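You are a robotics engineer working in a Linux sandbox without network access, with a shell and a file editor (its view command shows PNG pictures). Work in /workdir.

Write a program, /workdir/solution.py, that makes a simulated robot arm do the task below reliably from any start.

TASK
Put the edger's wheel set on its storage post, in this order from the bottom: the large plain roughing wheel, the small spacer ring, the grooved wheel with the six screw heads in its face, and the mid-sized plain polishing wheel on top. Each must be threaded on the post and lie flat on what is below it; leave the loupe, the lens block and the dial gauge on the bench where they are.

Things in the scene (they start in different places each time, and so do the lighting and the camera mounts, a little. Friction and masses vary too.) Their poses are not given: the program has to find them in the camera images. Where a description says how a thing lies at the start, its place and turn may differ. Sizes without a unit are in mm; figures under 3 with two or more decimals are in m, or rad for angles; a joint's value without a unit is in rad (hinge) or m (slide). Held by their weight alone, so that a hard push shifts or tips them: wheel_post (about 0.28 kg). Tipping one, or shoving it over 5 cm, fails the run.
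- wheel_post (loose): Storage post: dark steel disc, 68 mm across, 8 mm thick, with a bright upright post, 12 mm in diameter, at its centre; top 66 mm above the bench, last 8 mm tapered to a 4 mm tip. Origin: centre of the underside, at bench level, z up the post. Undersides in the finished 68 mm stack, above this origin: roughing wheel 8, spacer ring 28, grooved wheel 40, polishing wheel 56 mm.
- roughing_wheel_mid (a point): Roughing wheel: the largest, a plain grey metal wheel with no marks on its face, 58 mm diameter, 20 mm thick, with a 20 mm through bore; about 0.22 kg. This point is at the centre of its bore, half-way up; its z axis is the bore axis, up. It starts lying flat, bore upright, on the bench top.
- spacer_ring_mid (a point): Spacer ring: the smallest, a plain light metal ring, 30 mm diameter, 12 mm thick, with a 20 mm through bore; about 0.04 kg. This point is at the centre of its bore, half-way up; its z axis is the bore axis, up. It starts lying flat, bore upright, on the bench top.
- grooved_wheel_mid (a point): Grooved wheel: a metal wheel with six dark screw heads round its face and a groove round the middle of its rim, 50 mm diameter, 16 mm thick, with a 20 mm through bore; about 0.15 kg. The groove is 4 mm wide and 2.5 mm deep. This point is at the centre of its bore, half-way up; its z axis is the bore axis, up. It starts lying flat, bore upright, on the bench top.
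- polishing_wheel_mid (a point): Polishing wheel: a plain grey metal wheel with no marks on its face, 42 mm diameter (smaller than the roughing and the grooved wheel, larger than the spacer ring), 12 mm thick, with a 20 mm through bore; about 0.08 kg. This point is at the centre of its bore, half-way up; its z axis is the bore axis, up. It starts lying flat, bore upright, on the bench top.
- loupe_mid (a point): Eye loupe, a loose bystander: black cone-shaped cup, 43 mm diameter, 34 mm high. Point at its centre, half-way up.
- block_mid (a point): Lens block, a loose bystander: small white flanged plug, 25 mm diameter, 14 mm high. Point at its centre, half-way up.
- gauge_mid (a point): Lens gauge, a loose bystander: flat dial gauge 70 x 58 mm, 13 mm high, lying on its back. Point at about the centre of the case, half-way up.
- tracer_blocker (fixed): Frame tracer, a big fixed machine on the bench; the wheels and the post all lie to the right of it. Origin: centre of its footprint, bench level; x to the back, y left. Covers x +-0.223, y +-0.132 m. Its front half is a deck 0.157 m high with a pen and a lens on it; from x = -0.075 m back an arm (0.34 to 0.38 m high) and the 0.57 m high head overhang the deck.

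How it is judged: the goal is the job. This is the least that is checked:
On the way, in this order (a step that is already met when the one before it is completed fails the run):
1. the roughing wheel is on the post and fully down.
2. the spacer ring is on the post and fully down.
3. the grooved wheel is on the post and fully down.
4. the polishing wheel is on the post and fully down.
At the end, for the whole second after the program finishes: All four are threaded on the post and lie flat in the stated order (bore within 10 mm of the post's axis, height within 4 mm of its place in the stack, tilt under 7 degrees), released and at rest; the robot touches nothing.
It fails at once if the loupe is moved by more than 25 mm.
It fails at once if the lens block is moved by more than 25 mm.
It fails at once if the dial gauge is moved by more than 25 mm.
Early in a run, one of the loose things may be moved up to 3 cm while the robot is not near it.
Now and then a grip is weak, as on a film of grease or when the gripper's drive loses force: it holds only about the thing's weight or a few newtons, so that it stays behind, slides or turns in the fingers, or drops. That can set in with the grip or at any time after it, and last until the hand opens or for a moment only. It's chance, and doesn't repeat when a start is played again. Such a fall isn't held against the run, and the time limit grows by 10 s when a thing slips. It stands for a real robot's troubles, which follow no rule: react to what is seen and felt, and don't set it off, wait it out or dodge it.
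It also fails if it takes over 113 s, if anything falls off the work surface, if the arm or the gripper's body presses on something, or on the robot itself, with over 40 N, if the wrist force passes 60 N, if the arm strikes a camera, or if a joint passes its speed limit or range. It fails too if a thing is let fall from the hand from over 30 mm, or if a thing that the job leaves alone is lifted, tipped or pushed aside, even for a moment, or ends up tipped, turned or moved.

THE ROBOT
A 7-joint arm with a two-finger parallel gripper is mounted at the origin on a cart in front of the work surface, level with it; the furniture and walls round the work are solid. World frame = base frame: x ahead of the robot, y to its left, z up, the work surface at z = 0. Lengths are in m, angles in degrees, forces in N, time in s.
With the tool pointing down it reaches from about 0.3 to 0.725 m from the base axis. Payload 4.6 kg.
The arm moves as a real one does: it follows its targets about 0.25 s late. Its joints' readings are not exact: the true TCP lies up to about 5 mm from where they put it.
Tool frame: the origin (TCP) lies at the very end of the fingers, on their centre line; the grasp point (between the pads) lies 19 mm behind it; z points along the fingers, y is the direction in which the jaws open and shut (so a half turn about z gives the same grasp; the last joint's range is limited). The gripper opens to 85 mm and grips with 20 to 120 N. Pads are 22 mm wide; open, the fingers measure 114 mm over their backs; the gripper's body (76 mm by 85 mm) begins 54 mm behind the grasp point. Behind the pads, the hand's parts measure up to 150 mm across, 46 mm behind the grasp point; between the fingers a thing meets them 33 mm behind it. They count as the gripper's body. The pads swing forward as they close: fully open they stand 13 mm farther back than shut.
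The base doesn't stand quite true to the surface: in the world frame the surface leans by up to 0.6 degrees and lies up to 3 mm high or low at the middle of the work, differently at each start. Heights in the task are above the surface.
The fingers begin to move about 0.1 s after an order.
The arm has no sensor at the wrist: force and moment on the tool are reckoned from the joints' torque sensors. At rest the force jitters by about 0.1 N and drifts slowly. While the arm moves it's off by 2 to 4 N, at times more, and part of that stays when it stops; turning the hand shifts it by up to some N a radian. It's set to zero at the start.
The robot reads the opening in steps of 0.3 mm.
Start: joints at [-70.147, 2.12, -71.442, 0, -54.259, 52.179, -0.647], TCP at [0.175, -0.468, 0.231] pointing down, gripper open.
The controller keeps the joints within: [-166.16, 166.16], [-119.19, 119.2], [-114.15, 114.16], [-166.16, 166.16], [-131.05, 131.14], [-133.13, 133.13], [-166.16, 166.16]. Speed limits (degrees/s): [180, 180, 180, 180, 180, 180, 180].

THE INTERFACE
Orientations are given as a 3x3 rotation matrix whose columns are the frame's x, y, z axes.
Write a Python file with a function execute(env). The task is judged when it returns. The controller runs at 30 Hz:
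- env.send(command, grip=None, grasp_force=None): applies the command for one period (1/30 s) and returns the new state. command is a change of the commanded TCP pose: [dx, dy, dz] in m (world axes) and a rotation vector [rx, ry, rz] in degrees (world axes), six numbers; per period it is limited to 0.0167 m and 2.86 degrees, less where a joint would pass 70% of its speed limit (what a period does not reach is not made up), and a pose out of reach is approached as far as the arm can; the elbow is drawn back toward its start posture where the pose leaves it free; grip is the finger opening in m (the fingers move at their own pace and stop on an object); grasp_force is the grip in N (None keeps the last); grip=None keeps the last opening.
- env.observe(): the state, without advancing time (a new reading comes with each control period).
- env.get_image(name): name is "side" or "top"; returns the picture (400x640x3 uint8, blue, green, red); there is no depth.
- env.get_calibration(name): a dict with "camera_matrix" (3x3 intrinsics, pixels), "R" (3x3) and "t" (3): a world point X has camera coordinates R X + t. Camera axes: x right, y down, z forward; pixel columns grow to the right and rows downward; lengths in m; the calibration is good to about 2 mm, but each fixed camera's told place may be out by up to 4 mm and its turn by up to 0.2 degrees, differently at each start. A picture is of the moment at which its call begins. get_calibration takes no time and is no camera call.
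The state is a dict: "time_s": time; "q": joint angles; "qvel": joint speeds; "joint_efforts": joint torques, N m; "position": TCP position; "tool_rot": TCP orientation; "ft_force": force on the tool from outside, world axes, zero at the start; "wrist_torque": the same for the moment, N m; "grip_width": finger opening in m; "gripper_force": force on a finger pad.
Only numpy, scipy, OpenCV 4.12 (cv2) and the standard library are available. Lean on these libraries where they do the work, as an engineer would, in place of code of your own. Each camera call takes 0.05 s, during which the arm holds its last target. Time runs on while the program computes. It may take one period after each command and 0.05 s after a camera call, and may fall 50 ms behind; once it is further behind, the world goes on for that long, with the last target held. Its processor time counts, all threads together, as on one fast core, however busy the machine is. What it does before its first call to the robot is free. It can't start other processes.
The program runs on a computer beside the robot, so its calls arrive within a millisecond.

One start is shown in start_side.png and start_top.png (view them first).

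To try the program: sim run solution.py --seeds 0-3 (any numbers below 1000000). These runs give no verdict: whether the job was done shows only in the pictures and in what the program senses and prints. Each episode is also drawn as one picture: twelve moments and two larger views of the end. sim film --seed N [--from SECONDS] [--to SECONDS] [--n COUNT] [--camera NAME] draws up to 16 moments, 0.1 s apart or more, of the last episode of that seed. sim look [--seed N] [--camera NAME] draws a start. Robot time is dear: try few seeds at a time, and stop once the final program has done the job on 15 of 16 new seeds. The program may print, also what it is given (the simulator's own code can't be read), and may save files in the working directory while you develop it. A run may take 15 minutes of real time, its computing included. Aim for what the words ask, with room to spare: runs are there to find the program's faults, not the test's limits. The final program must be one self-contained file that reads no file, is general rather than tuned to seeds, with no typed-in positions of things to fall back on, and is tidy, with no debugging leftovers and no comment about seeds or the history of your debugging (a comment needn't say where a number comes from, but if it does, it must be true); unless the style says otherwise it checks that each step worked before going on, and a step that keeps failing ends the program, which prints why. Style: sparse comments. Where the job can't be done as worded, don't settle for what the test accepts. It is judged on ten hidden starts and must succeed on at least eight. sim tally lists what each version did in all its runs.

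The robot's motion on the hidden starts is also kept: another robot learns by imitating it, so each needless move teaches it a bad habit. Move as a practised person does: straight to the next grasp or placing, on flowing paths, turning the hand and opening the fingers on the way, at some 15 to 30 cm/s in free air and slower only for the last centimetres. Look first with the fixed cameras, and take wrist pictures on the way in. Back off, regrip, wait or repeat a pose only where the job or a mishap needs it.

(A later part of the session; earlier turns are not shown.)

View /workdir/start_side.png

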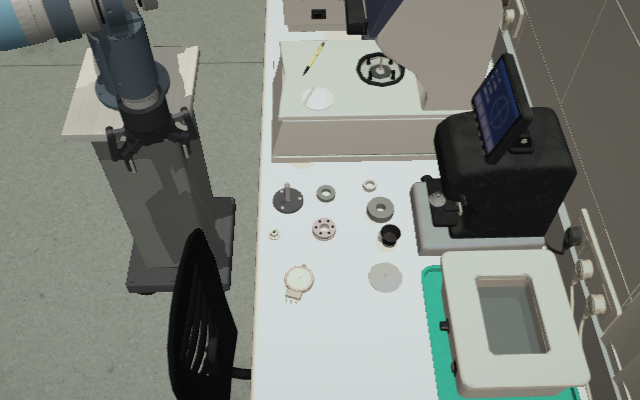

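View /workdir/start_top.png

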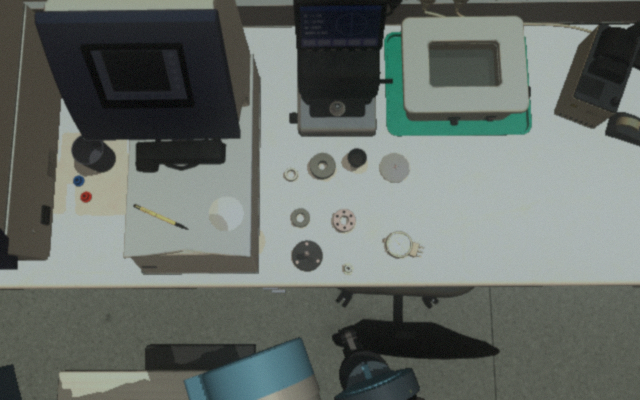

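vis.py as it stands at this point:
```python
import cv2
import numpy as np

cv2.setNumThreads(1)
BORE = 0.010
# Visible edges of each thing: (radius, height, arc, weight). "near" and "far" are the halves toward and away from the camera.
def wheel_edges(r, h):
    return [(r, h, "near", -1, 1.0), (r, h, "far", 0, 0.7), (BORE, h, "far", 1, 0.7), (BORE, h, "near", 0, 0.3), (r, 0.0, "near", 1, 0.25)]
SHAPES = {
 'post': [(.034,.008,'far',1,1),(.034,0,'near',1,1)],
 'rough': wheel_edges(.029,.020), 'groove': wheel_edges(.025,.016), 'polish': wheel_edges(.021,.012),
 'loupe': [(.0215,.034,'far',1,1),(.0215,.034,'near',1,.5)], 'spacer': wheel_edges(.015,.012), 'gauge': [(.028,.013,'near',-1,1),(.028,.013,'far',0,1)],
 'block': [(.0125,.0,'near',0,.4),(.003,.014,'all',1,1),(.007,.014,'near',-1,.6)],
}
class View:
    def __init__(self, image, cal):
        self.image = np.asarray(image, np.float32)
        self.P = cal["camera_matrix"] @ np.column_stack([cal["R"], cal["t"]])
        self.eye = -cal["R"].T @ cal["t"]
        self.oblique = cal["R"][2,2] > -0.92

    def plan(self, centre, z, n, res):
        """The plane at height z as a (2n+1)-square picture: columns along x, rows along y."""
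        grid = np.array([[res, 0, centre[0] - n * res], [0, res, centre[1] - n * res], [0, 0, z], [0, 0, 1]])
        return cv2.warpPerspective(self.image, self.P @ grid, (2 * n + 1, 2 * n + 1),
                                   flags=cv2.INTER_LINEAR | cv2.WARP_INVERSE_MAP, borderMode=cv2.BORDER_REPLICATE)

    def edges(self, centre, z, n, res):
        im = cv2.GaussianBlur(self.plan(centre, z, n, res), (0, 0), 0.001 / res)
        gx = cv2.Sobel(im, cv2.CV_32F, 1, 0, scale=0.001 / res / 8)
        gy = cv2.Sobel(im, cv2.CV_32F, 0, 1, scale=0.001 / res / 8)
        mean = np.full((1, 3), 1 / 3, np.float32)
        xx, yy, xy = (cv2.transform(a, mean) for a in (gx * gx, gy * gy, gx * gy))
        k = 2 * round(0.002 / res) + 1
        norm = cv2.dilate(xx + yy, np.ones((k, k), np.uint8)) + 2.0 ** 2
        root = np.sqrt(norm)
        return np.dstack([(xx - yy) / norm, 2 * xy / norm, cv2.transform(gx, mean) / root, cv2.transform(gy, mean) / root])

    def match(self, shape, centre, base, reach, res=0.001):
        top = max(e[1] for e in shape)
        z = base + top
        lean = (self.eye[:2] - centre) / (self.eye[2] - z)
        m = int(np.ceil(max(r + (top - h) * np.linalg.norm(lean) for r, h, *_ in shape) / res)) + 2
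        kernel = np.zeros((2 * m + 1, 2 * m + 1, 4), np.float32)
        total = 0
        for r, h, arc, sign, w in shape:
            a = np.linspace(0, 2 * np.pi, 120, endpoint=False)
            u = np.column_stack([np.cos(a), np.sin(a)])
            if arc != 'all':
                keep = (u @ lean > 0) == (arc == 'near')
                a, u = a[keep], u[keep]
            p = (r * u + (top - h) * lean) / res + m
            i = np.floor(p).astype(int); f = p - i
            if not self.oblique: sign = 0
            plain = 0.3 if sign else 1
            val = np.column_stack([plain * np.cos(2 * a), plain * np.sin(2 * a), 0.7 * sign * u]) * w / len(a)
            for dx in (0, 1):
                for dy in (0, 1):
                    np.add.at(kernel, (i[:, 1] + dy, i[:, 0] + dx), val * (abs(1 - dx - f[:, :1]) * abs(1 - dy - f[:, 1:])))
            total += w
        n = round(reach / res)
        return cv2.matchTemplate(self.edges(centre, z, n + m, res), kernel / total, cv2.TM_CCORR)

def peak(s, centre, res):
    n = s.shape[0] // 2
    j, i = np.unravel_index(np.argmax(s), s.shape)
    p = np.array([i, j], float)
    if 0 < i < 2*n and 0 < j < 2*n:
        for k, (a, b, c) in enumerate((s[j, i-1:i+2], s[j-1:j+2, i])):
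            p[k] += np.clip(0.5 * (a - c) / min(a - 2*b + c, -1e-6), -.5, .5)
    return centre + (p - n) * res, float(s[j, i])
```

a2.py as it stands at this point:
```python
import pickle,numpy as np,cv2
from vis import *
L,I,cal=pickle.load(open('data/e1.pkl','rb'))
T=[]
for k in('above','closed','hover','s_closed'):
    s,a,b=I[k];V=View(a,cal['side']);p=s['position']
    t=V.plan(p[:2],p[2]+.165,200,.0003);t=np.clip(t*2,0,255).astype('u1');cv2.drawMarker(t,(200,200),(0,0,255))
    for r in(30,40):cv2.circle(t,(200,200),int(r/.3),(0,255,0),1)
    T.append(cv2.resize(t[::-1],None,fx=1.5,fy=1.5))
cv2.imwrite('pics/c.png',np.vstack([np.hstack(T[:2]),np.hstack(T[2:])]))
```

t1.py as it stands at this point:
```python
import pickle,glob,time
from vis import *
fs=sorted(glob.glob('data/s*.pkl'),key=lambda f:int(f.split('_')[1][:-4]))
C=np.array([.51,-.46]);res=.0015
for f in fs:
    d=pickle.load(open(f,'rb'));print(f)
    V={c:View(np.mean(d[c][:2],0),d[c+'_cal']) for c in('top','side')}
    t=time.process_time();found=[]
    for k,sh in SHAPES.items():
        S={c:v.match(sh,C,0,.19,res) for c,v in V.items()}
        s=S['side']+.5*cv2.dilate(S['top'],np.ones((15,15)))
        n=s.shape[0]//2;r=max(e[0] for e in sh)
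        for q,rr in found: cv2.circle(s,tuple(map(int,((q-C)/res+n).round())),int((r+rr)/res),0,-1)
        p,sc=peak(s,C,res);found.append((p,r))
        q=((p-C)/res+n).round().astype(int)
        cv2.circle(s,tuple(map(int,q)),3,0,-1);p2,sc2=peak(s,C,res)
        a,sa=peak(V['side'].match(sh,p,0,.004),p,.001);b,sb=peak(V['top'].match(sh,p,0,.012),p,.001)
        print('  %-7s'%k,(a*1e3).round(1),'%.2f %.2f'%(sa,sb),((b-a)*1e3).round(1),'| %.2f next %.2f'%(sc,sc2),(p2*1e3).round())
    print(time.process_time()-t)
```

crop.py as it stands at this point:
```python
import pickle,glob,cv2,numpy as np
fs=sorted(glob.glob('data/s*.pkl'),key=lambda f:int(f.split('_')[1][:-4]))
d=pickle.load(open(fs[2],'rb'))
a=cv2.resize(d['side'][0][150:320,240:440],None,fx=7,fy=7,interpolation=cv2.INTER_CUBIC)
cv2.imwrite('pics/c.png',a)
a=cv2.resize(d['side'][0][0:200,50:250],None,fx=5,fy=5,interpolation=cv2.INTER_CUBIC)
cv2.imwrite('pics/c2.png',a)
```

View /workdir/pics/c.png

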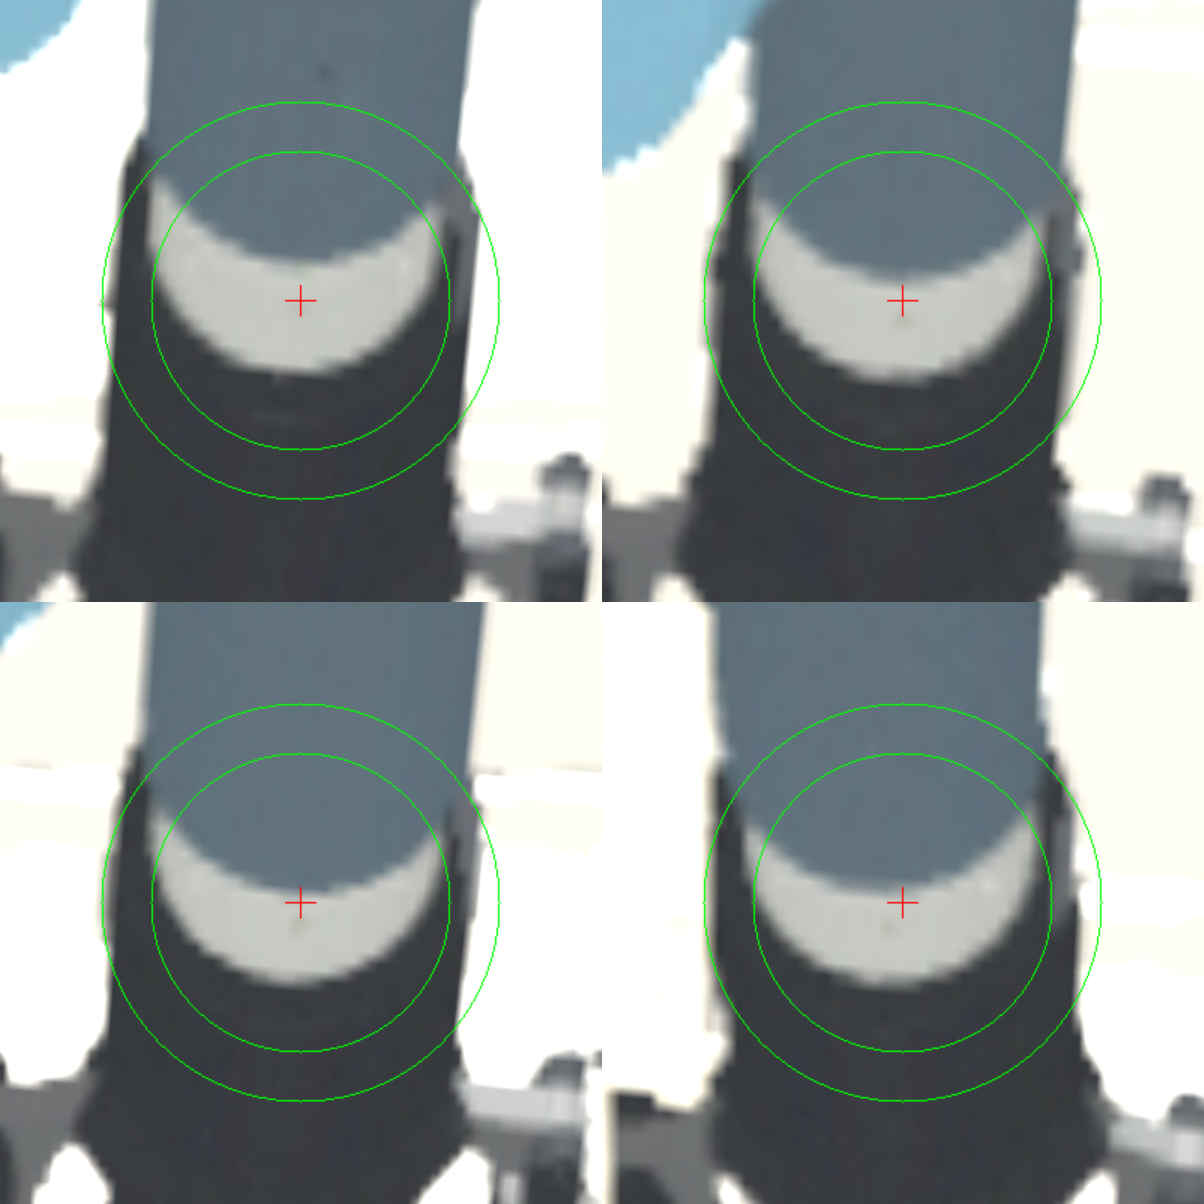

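```bash
cd /workdir; python3 - <<'E'
s=open('vis.py').read()
s=s.replace("self.image = np.asarray(image, np.float32)","self.image = cv2.LUT(image, LOG)").replace("BORE = 0.010","BORE = 0.010\nLOG = (100*np.log(np.arange(256)+15.0)).astype(np.float32)").replace("+ 2.0 ** 2","+ 0.6 ** 2")
open('vis.py','w').write(s)
E
sed -i "s/np.mean(d\[c\]\[:2\],0)/d[c][0]/" t1.py
cat > a2.py <<'E'
import pickle,numpy as np,cv2
from vis import *
np.set_printoptions(precision=1,suppress=True,linewidth=200)
L,I,cal=pickle.load(open('data/e1.pkl','rb'))
for k,(s,a,b) in I.items():
    V=View(a,cal['side']);p=s['position'];o=[k]
    for sign,h in((-1,.18),(1,.208)):
        best=max(((peak(V.match([(r,h,'near',sign,1)],p[:2],p[2],.012),p[:2],.001),r) for r in np.arange(.027,.036,.0005)),key=lambda a:a[0][1])
        o+=[(best[0][0]-p[:2])*1e3,round(best[0][1],2),round(best[1]*1e3,1)]
    n='spacer' if k.startswith('s_') else 'rough'
    base=max(0,p[2]-.0006) if 'hover' in k or k=='placed' else 0
    q,sc=peak(V.match(SHAPES[n],p[:2],base,.035),p[:2],.001);o+=['|',q*1e3,(q-p[:2])*1e3,round(sc,2)]
    c=np.array([.4945,-.487]);q,sc=peak(V.match(SHAPES['post'],c,0,.035),c,.001);o+=['|',q*1e3,round(sc,2)]
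    print(*o)
E
python3 a2.py
```

```text
above [-2.2 -1.1] 0.92 28.5 [-2.5 -7. ] 0.65 30.0 | [ 497.1 -334.2] [-2.5  1.7] 0.38 | [ 494.8 -486.5] 0.64
low [-2.1 -1. ] 0.91 28.5 [-2.2 -6.2] 0.62 30.0 | [ 497.2 -334.4] [-2.9  1.4] 0.42 | [ 494.8 -486.4] 0.62
touch [-2.1 -0.9] 0.91 28.5 [-2.4 -4.8] 0.63 31.0 | [ 497.5 -334.3] [-2.5  1.3] 0.39 | [ 503.9 -473.7] 0.64
closed [-2. -1.] 0.91 28.5 [-2.1 -6.2] 0.64 30.0 | [ 497.3 -333.5] [-2.6  2. ] 0.45 | [ 503.9 -473.7] 0.64
hover [-1.8  0. ] 0.92 28.5 [-1.8 -4. ] 0.59 31.0 | [ 494.4 -485.2] [-2.7  2.6] 0.42 | [ 503.9 -472.7] 0.56
hover2 [-2.   0.1] 0.92 28.5 [-2.1 -3.1] 0.55 31.5 | [ 494.3 -486.6] [-2.7  2.5] 0.41 | [ 503.8 -472.1] 0.53
placed [-2.   0.9] 0.92 29.0 [-2.2 -2.8] 0.56 31.5 | [ 495.  -487.6] [-2.4  2.3] 0.41 | [ 503.7 -472.3] 0.48
end [-1.9 -0.3] 0.92 28.5 [-2.3 -5.1] 0.64 30.5 | [ 483.7 -467.3] [-13.   21.6] 0.19 | [ 504.1 -473.3] 0.61
s_low [-1.3 -0.8] 0.89 28.5 [-0.9 -5.7] 0.56 30.0 | [ 376.1 -384.2] [-3.   2.1] 0.45 | [ 503.8 -474. ] 0.67
s_closed [-1.3 -0.9] 0.9 28.5 [-0.8 -4.7] 0.55 31.0 | [ 376.9 -384.1] [-2.2  2.1] 0.38 | [ 503.8 -474. ] 0.67
s_hover [-1.9 -0.1] 0.92 28.5 [-2.  -3.9] 0.6 31.0 | [ 493.8 -482.3] [-2.   6.2] 0.36 | [ 503.9 -473.1] 0.6
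```

```bash
cd /workdir; cat > solution.py <<'E'
"""Stack the edger's four wheels on their storage post.

Things are located in the side camera's frame, with the bench at height 0. The arm is tied to that
frame by sighting the light band on its wrist, and by touching the bench once at the first grasp.
"""
from dataclasses import dataclass

import cv2
import numpy as np

cv2.setNumThreads(1)

DT = 1 / 30
BORE_RADIUS = 0.010
POST_TOP = 0.066
SHAFT_RADIUS = 0.006
# name, radius, thickness, height of the underside in the stack
WHEELS = [("roughing wheel", 0.029, 0.020, 0.008), ("spacer ring", 0.015, 0.012, 0.028),
          ("grooved wheel", 0.025, 0.016, 0.040), ("polishing wheel", 0.021, 0.012, 0.056)]

SEARCH_CENTRE, SEARCH_REACH = np.array([0.50, -0.46]), 0.20
NUDGE_REACH = 0.036
TRAVEL_HEIGHT = POST_TOP + 0.015
TIP_HEIGHT = 0.004      # fingertips above a gripped wheel's underside
GRIP_FORCE = 30.0
CONTACT_FORCE = 6.0
FAST, CREEP, TURN_RATE = 0.30, 0.012, 65.0
ATTEMPTS = 5


class Failure(Exception):
    pass


# ---------------------------------------------------------------- vision

@dataclass
class Shape:
    """Half circles (radius, height, side, sign, weight) that outline a round thing.

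    side is NEAR or FAR from the camera; sign is +1 if darker inside, -1 if brighter, 0 if unknown.
    Edges much weaker than `contrast` count for little.
    """
    arcs: list
    contrast: float = 0.6


NEAR, FAR = 1, -1
WRIST_BAND = Shape([(0.0285, 0.177, NEAR, -1, 1)], 10)
POST = Shape([(0.0335, 0.008, FAR, 1, 1), (0.0335, 0, NEAR, 1, 1)], 20)
POST_FRONT = Shape([(0.0335, 0, NEAR, 1, 1)], 20)
LOUPE = Shape([(0.021, 0.034, FAR, 1, 1), (0.021, 0.034, NEAR, 1, 0.5)], 10)
GAUGE = Shape([(0.028, 0.013, NEAR, -1, 1), (0.028, 0.013, FAR, 0, 1)])
BLOCK = Shape([(0.0125, 0, NEAR, 0, 0.4), (0.007, 0.014, NEAR, -1, 0.6),
               (0.003, 0.014, NEAR, 1, 0.5), (0.003, 0.014, FAR, 1, 0.5)])


def lying_wheel(r, h):
    return Shape([(r, h, NEAR, -1, 1), (r, h, FAR, 0, 0.8), (r, 0, NEAR, 1, 0.4),
                  (BORE_RADIUS, h, FAR, 1, 0.7), (BORE_RADIUS, h, NEAR, 0, 0.3)])


def held_wheel(r, h):
    return Shape([(r, h, NEAR, -1, 0.5), (r, h, FAR, 0, 1), (r, 0, NEAR, 0, 1),
                  (BORE_RADIUS, h, FAR, 1, 0.5), (BORE_RADIUS, h, NEAR, 0, 0.4)])


class View:
    """One picture, in log brightness so that edges in the arm's shadow keep their strength."""
    LOG = (100 * np.log(np.arange(256) + 15.0)).astype(np.float32)

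    def __init__(self, env, camera):
        cal = env.get_calibration(camera)
        self.image = cv2.LUT(env.get_image(camera), self.LOG)
        self.projection = cal["camera_matrix"] @ np.column_stack([cal["R"], cal["t"]])
        self.eye = -cal["R"].T @ cal["t"]
        self.sees_walls = camera == "side"

    def lean(self, xy, z):
        """Sideways run of the line of sight per unit of height."""
        return (self.eye[:2] - xy) / (self.eye[2] - z)

    def plan(self, centre, z, n, res):
        """The level plane at z as a square of 2n+1 cells: columns along x, rows along y."""
        grid = np.array([[res, 0, centre[0] - n * res], [0, res, centre[1] - n * res], [0, 0, z], [0, 0, 1]])
        return cv2.warpPerspective(self.image, self.projection @ grid, (2 * n + 1, 2 * n + 1),
                                   flags=cv2.INTER_LINEAR | cv2.WARP_INVERSE_MAP, borderMode=cv2.BORDER_REPLICATE)

    def edges(self, centre, z, n, res, contrast):
        """Edge direction without sign (two channels) and with sign (two more), locally normalised."""
        plan = cv2.GaussianBlur(self.plan(centre, z, n, res), (0, 0), 0.001 / res)
        gx = cv2.Sobel(plan, cv2.CV_32F, 1, 0, scale=0.001 / res / 8)
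        gy = cv2.Sobel(plan, cv2.CV_32F, 0, 1, scale=0.001 / res / 8)
        grey = np.full((1, 3), 1 / 3, np.float32)
        xx, yy, xy, x, y = (cv2.transform(a, grey) for a in (gx * gx, gy * gy, gx * gy, gx, gy))
        k = 2 * round(0.002 / res) + 1
        power = cv2.dilate(xx + yy, np.ones((k, k), np.uint8)) + contrast ** 2
        return cv2.merge([(xx - yy) / power, 2 * xy / power, x / np.sqrt(power), y / np.sqrt(power)])

    def match(self, shape, centre, base, reach, res=0.001):
        """How well the shape, standing at height `base`, fits at each place around centre."""
        top = max(arc[1] for arc in shape.arcs)
        lean = self.lean(centre, base + top)
        m = int(max(r + (top - h) * np.linalg.norm(lean) for r, h, *_ in shape.arcs) / res) + 3
        kernel = np.zeros((2 * m + 1, 2 * m + 1, 4), np.float32)
        for r, h, side, sign, weight in shape.arcs:
            angle = np.arctan2(side * lean[1], side * lean[0]) + np.linspace(-1.54, 1.54, 60)
            normal = np.column_stack([np.cos(angle), np.sin(angle)])
            sign *= self.sees_walls
            unsigned = np.column_stack([np.cos(2 * angle), np.sin(2 * angle)]) * (0.3 if sign else 1)
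            value = np.hstack([unsigned, 0.7 * sign * normal]) * weight / len(angle)
            point = (r * normal + (top - h) * lean) / res + m
            for corner in ((0, 0), (0, 1), (1, 0), (1, 1)):
                cell = point.astype(int) + corner
                share = np.prod(1 - abs(cell - point), axis=1, keepdims=True)
                np.add.at(kernel, (cell[:, 1], cell[:, 0]), (value * share).astype(np.float32))
        kernel /= sum(arc[4] for arc in shape.arcs)
        edges = self.edges(centre, base + top, round(reach / res) + m, res, shape.contrast)
        return Scores(cv2.matchTemplate(edges, kernel, cv2.TM_CCORR), centre, res)

    def locate(self, shape, centre, base, reach):
        return self.match(shape, centre, base, reach).best()


class Scores:
    def __init__(self, values, centre, res):
        self.values, self.res = values, res
        self.origin = centre - res * (len(values) // 2)

    def exclude(self, xy, radius):
        cell = np.round((xy - self.origin) / self.res).astype(int)
        cv2.circle(self.values, cell.tolist(), max(int(radius / self.res), 0), -1, cv2.FILLED)

    def best(self):
        s = self.values
        j, i = np.unravel_index(np.argmax(s), s.shape)
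        cell = np.array([i, j], float)
        if 0 < i < len(s) - 1 and 0 < j < len(s) - 1:
            for axis, (a, b, c) in enumerate((s[j, i - 1:i + 2], s[j - 1:j + 2, i])):
                cell[axis] += 0.5 * (a - c) / min(a - 2 * b + c, -1e-6)
        return self.origin + cell * self.res, float(s[j, i])


@dataclass(eq=False)
class Thing:
    name: str
    radius: float
    height: float
    shape: Shape
    seat: float = 0.0       # a wheel's underside in the finished stack
    base: float = 0.0       # its underside now
    xy: np.ndarray = None
    surveyed: np.ndarray = None


class Scene:
    def __init__(self):
        self.wheels = [Thing(name, r, h, lying_wheel(r, h), seat) for name, r, h, seat in WHEELS]
        self.post = Thing("post", 0.034, 0.008, POST)
        self.loupe = Thing("loupe", 0.0215, 0.034, LOUPE)
        self.gauge = Thing("dial gauge", 0.031, 0.013, GAUGE)
        self.block = Thing("lens block", 0.0125, 0.014, BLOCK)
        self.stacked = []

    def loose(self):
        """Everything on the bench, the most distinctive first."""
        rough, spacer, grooved, polish = self.wheels
        order = [self.post, rough, grooved, polish, self.loupe, spacer, self.gauge, self.block]
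        return [t for t in order if t not in self.stacked]

    def survey(self, side, top):
        found = []
        for thing in self.loose():
            scores = side.match(thing.shape, SEARCH_CENTRE, 0, SEARCH_REACH, res=0.002)
            for other in found:
                scores.exclude(other.xy, other.radius + thing.radius)
            candidates = []
            for _ in range(3):
                rough_xy = scores.best()[0]
                scores.exclude(rough_xy, 0.010)
                xy, score = side.locate(thing.shape, rough_xy, 0, 0.004)
                top_xy, top_score = top.locate(thing.shape, xy, 0, 0.014)
                candidates.append((score + 0.5 * top_score, xy, top_xy))
            score, thing.xy, top_xy = max(candidates, key=lambda c: c[0])
            if score < 0.45:
                raise Failure(f"cannot see the {thing.name}")
            thing.surveyed = thing.xy
            found.append(thing)
            if thing is self.post:
                self.top_shift = top_xy - thing.xy
        self.find_gauge_tab(side)
        self.find_walls(side)

    def find_gauge_tab(self, view):
        strength = np.linalg.norm(view.edges(self.gauge.xy, 0.008, 50, 0.001, 2)[..., :2], axis=2)
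        polar = cv2.warpPolar(strength, (50, 72), (50, 50), 50, cv2.INTER_LINEAR)[:, 36:48].mean(axis=1)
        angle = np.radians(5 * np.argmax(sum(np.roll(polar, k) for k in range(-3, 4))))
        self.gauge_tab = 0.040 * np.array([np.cos(angle), np.sin(angle)])

    def find_walls(self, view):
        """Where the bare bench ends: at the tracer to the left and at the machines behind."""
        n, res = 130, 0.002
        plan = view.plan(SEARCH_CENTRE, 0, n, res)
        origin = SEARCH_CENTRE - n * res
        cells = np.clip((np.array([t.xy for t in self.loose()]) - origin) / res, 0, 2 * n).astype(int)
        (x0, y0), (x1, y1) = cells.min(axis=0), cells.max(axis=0)
        bench = np.median(plan[y0:y1, x0:x1], axis=(0, 1))
        covered = abs(plan - bench).max(axis=2) > 10
        columns, rows = covered[y0:y1, x1:].mean(axis=0), covered[y1:, x0:x1].mean(axis=1)
        self.back = origin[0] + res * (x1 + np.argmax(np.append(columns, 1) > 0.7))
        self.left = origin[1] + res * (y1 + np.argmax(np.append(rows, 1) > 0.8))

    def track(self, view, thing, shape=None):
        """Follow a thing that may have been nudged. True if it is in sight."""
        shape = shape or thing.shape
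        _, here = view.locate(shape, thing.xy, thing.base, 0.002)
        scores = view.match(shape, thing.surveyed, thing.base, NUDGE_REACH, res=0.0015)
        for other in self.loose():
            if other is not thing and other.base == thing.base:
                scores.exclude(other.xy, other.radius + thing.radius - 0.008)
        xy, score = view.locate(shape, scores.best()[0], thing.base, 0.002)
        if score > max(here + 0.1, 0.3):
            thing.xy = xy
        return max(score, here) > 0.25

    def find_fallen(self, side, top, wheel):
        """Find a dropped wheel; the top camera tells how far along the side camera's ray it lies."""
        scores = side.match(wheel.shape, SEARCH_CENTRE, 0, SEARCH_REACH, res=0.002)
        candidates = []
        for _ in range(4):
            rough_xy = scores.best()[0]
            scores.exclude(rough_xy, 0.010)
            ground_xy, score = side.locate(wheel.shape, rough_xy, 0, 0.004)
            for base in np.arange(0, wheel.seat + 0.021, 0.004):
                xy = ground_xy + side.lean(ground_xy, wheel.height) * base
                if any(np.linalg.norm(xy - t.xy) < t.radius and base < t.height - 0.005
                       for t in self.loose() if t is not wheel):
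                    continue
                top_score = top.locate(wheel.shape, xy + self.top_shift, base, 0.002)[1]
                candidates.append((score + 0.5 * top_score - 0.05 * (base > 0), xy, base))
        score, xy, base = max(candidates, key=lambda c: c[0], default=(0, None, 0))
        if score < 0.45:
            raise Failure(f"the {wheel.name} fell and is not lying flat anywhere in sight")
        wheel.xy = wheel.surveyed = xy
        wheel.base = base

    def obstacles(self, without):
        """Upright cylinders, as rows of x, y, radius, top."""
        rows = [(*t.xy, t.radius, t.base + t.height) for t in self.loose() if t not in without]
        rows.append((*(self.gauge.xy + self.gauge_tab), 0.018, self.gauge.height))
        if self.post not in without:
            rows.append((*self.post.xy, SHAFT_RADIUS, POST_TOP))
            rows += [(*self.post.xy, w.radius + 0.003, w.seat + w.height) for w in self.stacked]
        return np.array(rows)

    def clearance(self, xy, base, yaws, opening, without):
        """The least gap round the lowered hand, for each direction of the jaws."""
        cos, sin = np.cos(np.radians(yaws))[:, None], np.sin(np.radians(yaws))[:, None]
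        x, y, radius, top = self.obstacles(without).T
        along = abs((x - xy[0]) * cos + (y - xy[1]) * sin)
        across = abs((y - xy[1]) * cos - (x - xy[0]) * sin)
        # half length, half width and lowest height of the fingers, their knuckles and the linkage
        parts = [(opening / 2 + 0.015, 0.011, 0.0), (opening / 2 + 0.033, 0.018, 0.036), (0.072, 0.020, 0.056)]
        gaps = []
        for length, width, lowest in parts:
            gap = np.hypot(np.maximum(along - length, 0), np.maximum(across - width, 0)) - radius
            gaps.append(np.where(top > base + lowest, gap, 1).min(axis=1))
            gaps.append(self.left - xy[1] - (length * abs(sin) + width * abs(cos))[:, 0])
            gaps.append(self.back + 0.6 * lowest - xy[0] - (length * abs(cos) + width * abs(sin))[:, 0])
        return np.min(gaps, axis=0)

    def plan_hand(self, wheel, xy, base, yaw_now, plays, without):
        """The jaw direction and opening that leave room, turn little and keep the camera's view open."""
        yaws = np.append(np.arange(-90.0, 91, 3), yaw_now)
        options = []
        for play in plays:
            opening = 2 * (wheel.radius + play)
            gap = self.clearance(xy, base, yaws, opening, without)
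            merit = (np.minimum(gap, 0.010) + np.minimum(gap, 0.004) + 0.8 * play
                     - 3e-5 * abs(yaws - yaw_now) - 8e-5 * np.maximum(abs(yaws) - 20, 0))
            k = np.argmax(merit)
            options.append((merit[k], yaws[k], opening, gap[k]))
        return max(options)[1:]


# ---------------------------------------------------------------- motion

def pad_setback(opening):
    """How far the fingertips stand behind the TCP at this opening."""
    return 0.0572 - np.sqrt(0.0575 ** 2 - (opening / 2 - 0.0057) ** 2)


class Arm:
    """Drives the pose (x, y, z, direction of the jaws) as a sum of overlapping smooth moves."""

    def __init__(self, env):
        self.env = env
        self.state = env.observe()
        self.command = self.pose()
        self.goal = self.command.copy()
        self.moves = []
        self.grip = None
        self.sink = 0.0
        self.forces = [self.state["ft_force"][2]]

    def pose(self):
        jaw = -self.state["tool_rot"][:, 1]
        return np.append(self.state["position"], np.degrees(np.arctan2(jaw[1], jaw[0])))

    def width(self):
        return self.state["grip_width"]

    def move(self, xy=None, z=None, yaw=None, delay=0.0, least=0.25):
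        """Queue a move and return the time until it ends."""
        delta = np.zeros(4)
        for axes, target in ((slice(0, 2), xy), (2, z), (3, yaw)):
            if target is not None:
                delta[axes] = target - self.goal[axes]
        distance = np.linalg.norm(delta[:3])
        duration = max(1.5 * distance / FAST, 1.5 * abs(delta[3]) / TURN_RATE, 2 * np.sqrt(distance), least)
        self.goal += delta
        self.moves.append([delta, -delay, duration])
        return delay + duration

    def step(self):
        delta = np.array([0, 0, -self.sink * DT, 0])
        self.goal += delta
        for move in self.moves:
            total, t, duration = move
            u = np.clip(np.array([t, t + DT]) / duration, 0, 1)
            delta = delta + total * np.diff(u * u * (3 - 2 * u))
            move[1] += DT
        self.moves = [m for m in self.moves if m[1] < m[2]]
        self.command += delta
        self.state = self.env.send([*delta[:3], 0, 0, delta[3]], grip=self.grip, grasp_force=GRIP_FORCE)
        self.forces = self.forces[-8:] + [self.state["ft_force"][2]]

    def run(self, seconds, until=lambda: False):
        """Step for this long; True if `until` cut it short."""
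        for _ in range(round(seconds / DT)):
            self.step()
            if until():
                return True
        return False

    def stop(self):
        self.moves, self.sink, self.goal = [], 0.0, self.command.copy()

    def resync(self):
        """At rest, write off whatever the controller did not carry out."""
        if abs(self.state["qvel"]).max() < 0.5 and not self.moves:
            error = self.pose() - self.command
            self.command += np.where(abs(error) > [0.001, 0.001, 0.002, 1], error, 0)
            self.goal = self.command.copy()

    def pressed(self):
        return self.forces[-1] - min(self.forces) > CONTACT_FORCE

    def lower(self, floor, slow_from, creep=CREEP, gate=None, abort=lambda: False):
        """Go down toward floor, creeping below slow_from and easing through the height `gate`.

        Returns the height of a contact, else None.
        """
        while self.command[2] > floor + 1e-6 and not abort():
            z = self.command[2]
            self.sink = min(self.sink + 0.9 * DT, 0.2, creep + 5 * max(z - slow_from, 0), (z - floor) / DT)
            if gate is not None:
                self.sink = min(self.sink, 0.04 + 6 * max(abs(z - gate) - 0.004, 0))
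            self.step()
            if self.pressed():
                return self.relieve()
        self.sink = 0.0
        if not abort() and self.run(0.2, self.pressed):
            return self.relieve()
        return None

    def relieve(self):
        """Take back the part of the command that ran ahead of the blocked hand."""
        self.stop()
        z = self.pose()[2]
        while self.command[2] < z:
            self.sink = -min(z + 0.001 - self.command[2], 0.015) / DT
            self.step()
        self.sink = 0.0
        return z


# ---------------------------------------------------------------- the job

class Job:
    def __init__(self, env):
        self.env = env
        self.arm = Arm(env)
        self.scene = Scene()
        self.home = self.arm.pose()
        self.shift = np.zeros(2)    # side camera's xy minus the arm's
        self.levels = []            # (xy, bench height by the arm's reading)
        side, top = View(env, "side"), View(env, "top")
        self.scene.survey(side, top)
        self.sight_hand(side, self.home, 0.025)

    def bench(self, xy):
        if not self.levels:
            return 0.0
        places, heights = (np.array(a) for a in zip(*self.levels))
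        centre = places.mean(axis=0)
        spread = np.vstack([places - centre, 0.03 * np.eye(2)])
        slope = np.linalg.lstsq(spread, np.append(heights - heights.mean(), [0, 0]), rcond=None)[0]
        return heights.mean() + (xy - centre) @ slope

    def sight_hand(self, view, pose, reach):
        expected = pose[:2] + self.shift
        height = pose[2] - self.bench(expected)
        xy, score = view.locate(WRIST_BAND, expected, height, reach)
        if score > 0.55:
            self.shift = xy - pose[:2]
            self.band_lean = view.lean(xy, height + WRIST_BAND.arcs[0][1])
        elif not self.levels:
            raise Failure("cannot see the wrist in the side camera")

    def look(self):
        """A side picture, and the hand's pose at that moment in the camera's frame."""
        self.arm.state = self.env.observe()
        pose = self.arm.pose()
        view = View(self.env, "side")
        self.sight_hand(view, pose, 0.012)
        pose[:2] += self.shift
        pose[2] -= self.bench(pose[:2])
        return view, pose

    def track_in_sight(self, view, hand, things):
        for thing in things:
            aside = thing.xy + view.lean(thing.xy, 0) * hand[2] - hand[:2]
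            if aside[1] < -thing.radius or abs(aside[0]) > 0.08 + thing.radius:
                self.scene.track(view, thing)

    def travel(self, xy, yaw, above=0.0):
        """Queue an arch to the point over xy. Returns the times at which the crossing starts and ends."""
        arm = self.arm
        z = self.bench(xy) + TRAVEL_HEIGHT + above
        if z >= arm.goal[2]:
            rise = z - arm.goal[2]
            start = arm.move(z=z) * 0.65 if rise > 0.008 else 0.0
            return start, arm.move(xy - self.shift, yaw=yaw, delay=start, least=0.5)
        end = arm.move(xy - self.shift, yaw=yaw, least=0.5)
        return 0.0, max(end, arm.move(z=z, delay=0.3 * end, least=0.7 * end))

    def plan_grasp(self, wheel, yaw):
        return self.scene.plan_hand(wheel, wheel.xy, wheel.base, yaw, (0.009, 0.007, 0.005), [wheel])

    def approach(self, wheel):
        """Bring the open hand over the wheel, already on its way down. False if the wheel is gone."""
        arm, scene = self.arm, self.scene
        for _ in range(ATTEMPTS):
            yaw, opening, _ = self.plan_grasp(wheel, arm.goal[3])
            start, end = self.travel(wheel.xy, yaw)
            arm.run(start + 0.2)
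            arm.grip = opening
            arm.run(end - start - 0.35)
            for _ in range(4):
                arm.sink += 0.7 * DT
                arm.step()
            view, hand = self.look()
            if not scene.track(view, wheel):
                arm.stop()
                return False
            neighbours = [t for t in scene.loose() if t is not wheel and np.linalg.norm(t.xy - wheel.xy) < 0.13]
            self.track_in_sight(view, hand, neighbours)
            gap = scene.clearance(wheel.xy, wheel.base, [yaw], opening, [wheel])[0]
            best_gap = self.plan_grasp(wheel, yaw)[2]
            if best_gap < 0:
                raise Failure(f"no room for the fingers round the {wheel.name}")
            if np.linalg.norm(wheel.xy - self.shift - arm.goal[:2]) < 0.008 and gap > min(best_gap - 0.002, 0.004):
                arm.move(wheel.xy - self.shift)
                return True
            arm.sink = 0.0
        raise Failure(f"the {wheel.name} does not keep still")

    def touch_bench(self, wheel):
        """Find the bench with the open fingers on either side of the wheel."""
        level = -pad_setback(self.arm.grip)
        z = self.arm.lower(level - 0.010, level + 0.008)
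        if z is None or z > level + 0.010:
            return False
        self.levels.append((wheel.xy, z - level))
        self.shift = self.shift - self.band_lean * (z - level)
        return True

    def grasp(self, wheel):
        arm = self.arm
        first = not self.levels
        if first and not self.touch_bench(wheel):
            return False
        z = self.bench(wheel.xy) + wheel.base + TIP_HEIGHT - pad_setback(2 * wheel.radius)
        if first:
            arm.run(arm.move(wheel.xy - self.shift, z))
        elif arm.lower(z, z, creep=0.03) is not None:
            return False
        opening, arm.grip = arm.grip, 0.0
        arm.run(1.0, lambda: arm.state["gripper_force"] > 0.6 * GRIP_FORCE)
        arm.run(2 * DT)
        arm.resync()
        pose = arm.pose()
        self.underside = self.bench(wheel.xy) + wheel.base - pose[2]    # of the wheel, above the TCP
        self.grip_width = arm.width()
        if abs(self.grip_width - 2 * wheel.radius) < 0.004 and arm.state["gripper_force"] > 0.5 * GRIP_FORCE:
            self.off_centre = (wheel.xy - self.shift - pose[:2]) @ self.across(pose[3])
            return True
        self.release(opening)
        return False

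    @staticmethod
    def across(yaw):
        return np.array([-np.sin(np.radians(yaw)), np.cos(np.radians(yaw))])

    def lost(self):
        return self.arm.width() < self.grip_width - 0.004

    def release(self, opening):
        self.arm.grip = opening
        self.arm.run(0.8, lambda: self.arm.width() > opening - 0.005)

    def inspect_load(self, view, hand, wheel):
        """Where the held wheel is from the TCP and how far it has slid down; None if it is not level."""
        offset = self.off_centre * self.across(hand[3])
        base = hand[2] + self.underside
        shape = held_wheel(wheel.radius, wheel.height)
        expected = hand[:2] + offset
        xy, score = view.locate(shape, expected, base, 0.003)
        wide_xy, wide_score = view.locate(shape, expected, base, 0.012)
        if max(score, wide_score) < 0.22:
            return None
        if wide_score < score + 0.08:
            return offset + 0.5 * (xy - expected), 0.0
        lean = view.lean(expected, base)
        slid = np.clip((wide_xy - expected)[1] / lean[1], 0, wheel.height - TIP_HEIGHT)
        return wide_xy - lean * slid - hand[:2], slid

    def carry(self, wheel):
        """Take the wheel to just over the post's tip. Returns "over", "lost" or "askew"."""
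        arm, scene, post = self.arm, self.scene, self.scene.post
        offset = self.off_centre * self.across(arm.goal[3])
        for _ in range(ATTEMPTS):
            yaw, self.opening, gap = scene.plan_hand(wheel, post.xy, wheel.seat, arm.goal[3],
                                                     (0.007, 0.005, 0.003), [wheel, post])
            if arm.run(self.travel(post.xy - offset, yaw, -self.underside)[1], self.lost):
                return "lost"
            view, hand = self.look()
            if not scene.track(view, post, POST_FRONT):
                raise Failure("cannot see the post")
            post.xy = view.locate(POST_FRONT, post.xy, 0, 0.003)[0]
            load = self.inspect_load(view, hand, wheel)
            if load is None:
                return "askew"
            offset, self.slid = load
            aim = post.xy - offset - self.shift
            if np.linalg.norm(aim - arm.goal[:2]) < 0.006:
                if gap < 0:
                    raise Failure("no room for the fingers round the post")
                arm.move(aim, least=0.2)
                return "over"
        raise Failure("cannot line up with the post")

    def thread(self, wheel):
        """Lower the wheel down the post. Returns "seated", "unsure", "lost" or "blocked"."""
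        arm, post = self.arm, self.scene.post
        zero = self.bench(post.xy) - self.underside + self.slid
        seat = zero + wheel.seat
        z = arm.lower(seat - 0.004, seat + 0.003, gate=zero + POST_TOP - 0.002, abort=self.lost)
        if self.lost():
            return "lost"
        if z is not None and z - seat > wheel.height - TIP_HEIGHT - self.slid:
            return "blocked"
        self.release(self.opening)
        if z is None or abs(z - seat) > 0.004:
            return "unsure"
        if len(self.levels) == 1 and not self.slid:
            self.levels.append((post.xy, self.bench(post.xy) + z - seat))
        return "seated"

    def put_back(self, wheel):
        """Set a wheel that has turned in the fingers down where it came from."""
        arm = self.arm
        yaw, opening, _ = self.plan_grasp(wheel, arm.goal[3])
        if not arm.run(self.travel(wheel.xy, yaw, -self.underside)[1], self.lost):
            z = self.bench(wheel.xy) + wheel.base - self.underside
            arm.lower(z, z + wheel.radius, creep=0.02, abort=self.lost)
            self.release(opening)

    def on_post(self, wheel):
        return wheel.base > wheel.seat - 0.006 and np.linalg.norm(wheel.xy - self.scene.post.xy) < 0.008

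    def recover(self, wheel):
        """Find a wheel that is out of the hand, clearing the cameras' view only if that is needed."""
        arm, scene = self.arm, self.scene
        arm.stop()
        arm.grip = max(arm.grip, 2 * wheel.radius + 0.006)
        arm.run(arm.move(z=max(arm.goal[2], self.bench(wheel.xy) + TRAVEL_HEIGHT + 0.01)) + 0.3)
        view, _ = self.look()
        for centre, base, reach in ((wheel.xy, wheel.base, 0.015), (scene.post.xy, wheel.seat, 0.006)):
            xy, score = view.locate(wheel.shape, centre, base, reach)
            if score > 0.35:
                wheel.xy = wheel.surveyed = xy
                wheel.base = base
                return
        arm.move(z=self.home[2])
        arm.run(arm.move(self.home[:2], yaw=self.home[3], delay=0.2) + 0.3)
        side, top = View(self.env, "side"), View(self.env, "top")
        scene.track(side, scene.post, POST_FRONT)
        scene.find_fallen(side, top, wheel)
        for thing in scene.loose():
            if thing not in (wheel, scene.post):
                scene.track(side, thing)

    def attempt(self, wheel):
        if not self.approach(wheel):
            return "not where it was"
        if not self.grasp(wheel):
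            return "not gripped"
        for _ in range(2):
            outcome = self.carry(wheel)
            if outcome == "over":
                outcome = self.thread(wheel)
            if outcome != "blocked":
                break
        if outcome in ("askew", "blocked"):
            self.put_back(wheel)
        return outcome

    def stack(self, wheel):
        for _ in range(ATTEMPTS):
            outcome = self.attempt(wheel)
            if outcome != "seated":
                print(f"{wheel.name}: {outcome}")
                self.recover(wheel)
            if outcome == "seated" or self.on_post(wheel):
                self.scene.stacked.append(wheel)
                return
        raise Failure(f"the {wheel.name} is not on the post after {ATTEMPTS} attempts")

    def run(self):
        for wheel in self.scene.wheels:
            self.stack(wheel)
        arm = self.arm
        arm.run(arm.move(z=max(arm.goal[2], self.bench(self.scene.post.xy) + TRAVEL_HEIGHT + 0.03)) + 0.3)


def execute(env):
    try:
        Job(env).run()
        print("All four wheels are on the post.")
    except Failure as failure:
        print(f"Stopped: {failure}.")
E
cat > t1.py <<'E'
import pickle,glob,time,sys
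from solution import *
np.set_printoptions(precision=1,suppress=True,linewidth=200)
fs=sorted(glob.glob('data/s*.pkl'),key=lambda f:int(f.split('_')[1][:-4]))
class E:
    def __init__(s,d):s.d=d
    def get_calibration(s,c):return s.d[c+'_cal']
    def get_image(s,c):return s.d[c][0]
    def observe(s):return s.d['st']
for f in fs:
    d=pickle.load(open(f,'rb'));t=time.process_time()
    j=Job(E(d));s=j.scene
    print(f,'%.2f'%(time.process_time()-t),j.shift*1e3,s.top_shift*1e3,'walls %.3f %.3f'%(s.back,s.left),s.gauge_tab*1e3)
    print('  ',*[t.xy*1e3 for t in s.loose()])
    print('  ',[(np.array(j.plan_grasp(w,0))*[1,1e3,1e3]).round().tolist() for w in s.wheels])
v=View(E(d),'side');t=time.process_time();s.track(v,s.wheels[0]);print(time.process_time()-t)
# chair top
def ray(c,u):
    return -c['R'].T@c['t'],c['R'].T@np.linalg.solve(c['camera_matrix'],[*u,1])
d=pickle.load(open(fs[0],'rb'));cv2.imwrite('pics/c.png',np.vstack([d['side'][0],d['top'][0]]))
E
python3 t1.py
```

View /workdir/pics/film_9_0.png

```text
data/s0_874.pkl 0.99 [-0.7  2.3] [ 5.1 -3.3] walls 0.662 -0.256 [-20.  -34.6]
   [ 494.6 -486.9] [ 497.6 -333.7] [ 604.3 -337.1] [ 569.4 -417.8] [ 623.1 -489.5] [ 376.4 -383.7] [ 414.5 -555.6] [ 422.8 -469.9]
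   [[0.0, 76.0, 29.0], [0.0, 48.0, 62.0], [0.0, 68.0, 9.0], [0.0, 60.0, 31.0]]
data/s0_875.pkl 0.82 [ 2.7 -0.7] [-4.7  6.9] walls 0.664 -0.264 [-20.  -34.6]
   [ 382.  -345.8] [ 548.5 -355. ] [ 561.8 -441.7] [ 448.5 -415.9] [ 620.  -500.4] [ 502.3 -507.8] [ 466.9 -590.3] [ 390.8 -463.9]
   [[0.0, 76.0, 48.0], [0.0, 48.0, 34.0], [0.0, 68.0, 27.0], [0.0, 60.0, 27.0]]
data/s2_927.pkl 1.15 [1.5 2.9] [ 1.3 -5. ] walls 0.666 -0.254 [-22.9 -32.8]
   [ 609.2 -323.4] [ 469.7 -443.4] [ 554. -421.] [ 401.1 -390. ] [ 632.3 -461.4] [ 512.8 -348.1] [ 466.8 -569.7] [ 403.6 -458.8]
   [[-18.0, 76.0, 12.0], [0.0, 48.0, 19.0], [-9.0, 68.0, 10.0], [0.0, 60.0, 20.0]]
data/s2_929.pkl 1.14 [ 2.9 -1. ] [-2.1  1.5] walls 0.664 -0.266 [-10.4 -38.6]
   [ 506.4 -415. ] [ 421.7 -333.4] [ 393.  -466.4] [ 564.9 -350.7] [ 607.8 -455.7] [ 480.2 -518. ] [ 484.3 -604.3] [ 400.3 -558. ]
   [[0.0, 76.0, 43.0], [0.0, 48.0, 38.0], [0.0, 68.0, 41.0], [0.0, 60.0, 21.0]]
data/s2_930.pkl 1.14 [-3.1  2.4] [-0.1 -0.6] walls 0.662 -0.258 [-34.6 -20. ]
   [ 552.5 -435.6] [ 554.4 -344.8] [ 443.  -455.8] [ 476.5 -376.8] [ 627.9 -474. ] [ 418.6 -326.2] [ 483.5 -531.4] [ 349.2 -459.8]
   [[0.0, 76.0, 12.0], [0.0, 48.0, 23.0], [0.0, 68.0, 27.0], [0.0, 60.0, 10.0]]
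data/s2_931.pkl 0.74 [-1.8 -1.7] [-2.5  0.2] walls 0.662 -0.260 [-32.8 -22.9]
   [ 588.9 -341.7] [ 425.6 -466.1] [ 386.5 -344.2] [ 543.  -416.6] [ 604.8 -457.2] [ 479.3 -367.3] [ 493.5 -552.2] [ 367.2 -439.9]
   [[9.0, 76.0, 12.0], [0.0, 48.0, 25.0], [0.0, 68.0, 30.0], [0.0, 60.0, 12.0]]
data/s4_962.pkl 0.90 [3.2 4.2] [-2.5 -5.5] walls 0.668 -0.256 [-25.7 -30.6]
   [ 524.2 -469.1] [ 566.  -341.7] [ 438.1 -326.4] [ 382.9 -379.6] [ 625.4 -465.2] [ 488.1 -394.3] [ 451.6 -542.7] [ 395.9 -458.2]
   [[0.0, 76.0, 33.0], [0.0, 48.0, 28.0], [0.0, 68.0, 22.0], [0.0, 60.0, 19.0]]
data/s6_965.pkl 1.07 [-2.2  2. ] [ 3.9 -1.2] walls 0.662 -0.256 [-37.6 -13.7]
   [ 374.3 -390.8] [ 456.1 -340. ] [ 543.1 -424.6] [ 595.6 -334. ] [ 609.  -453.9] [ 470.8 -466. ] [ 441.9 -553.1] [ 362.1 -465.8]
   [[0.0, 76.0, 15.0], [0.0, 48.0, 20.0], [12.0, 68.0, 11.0], [0.0, 60.0, 21.0]]
0.056271259999999046
```

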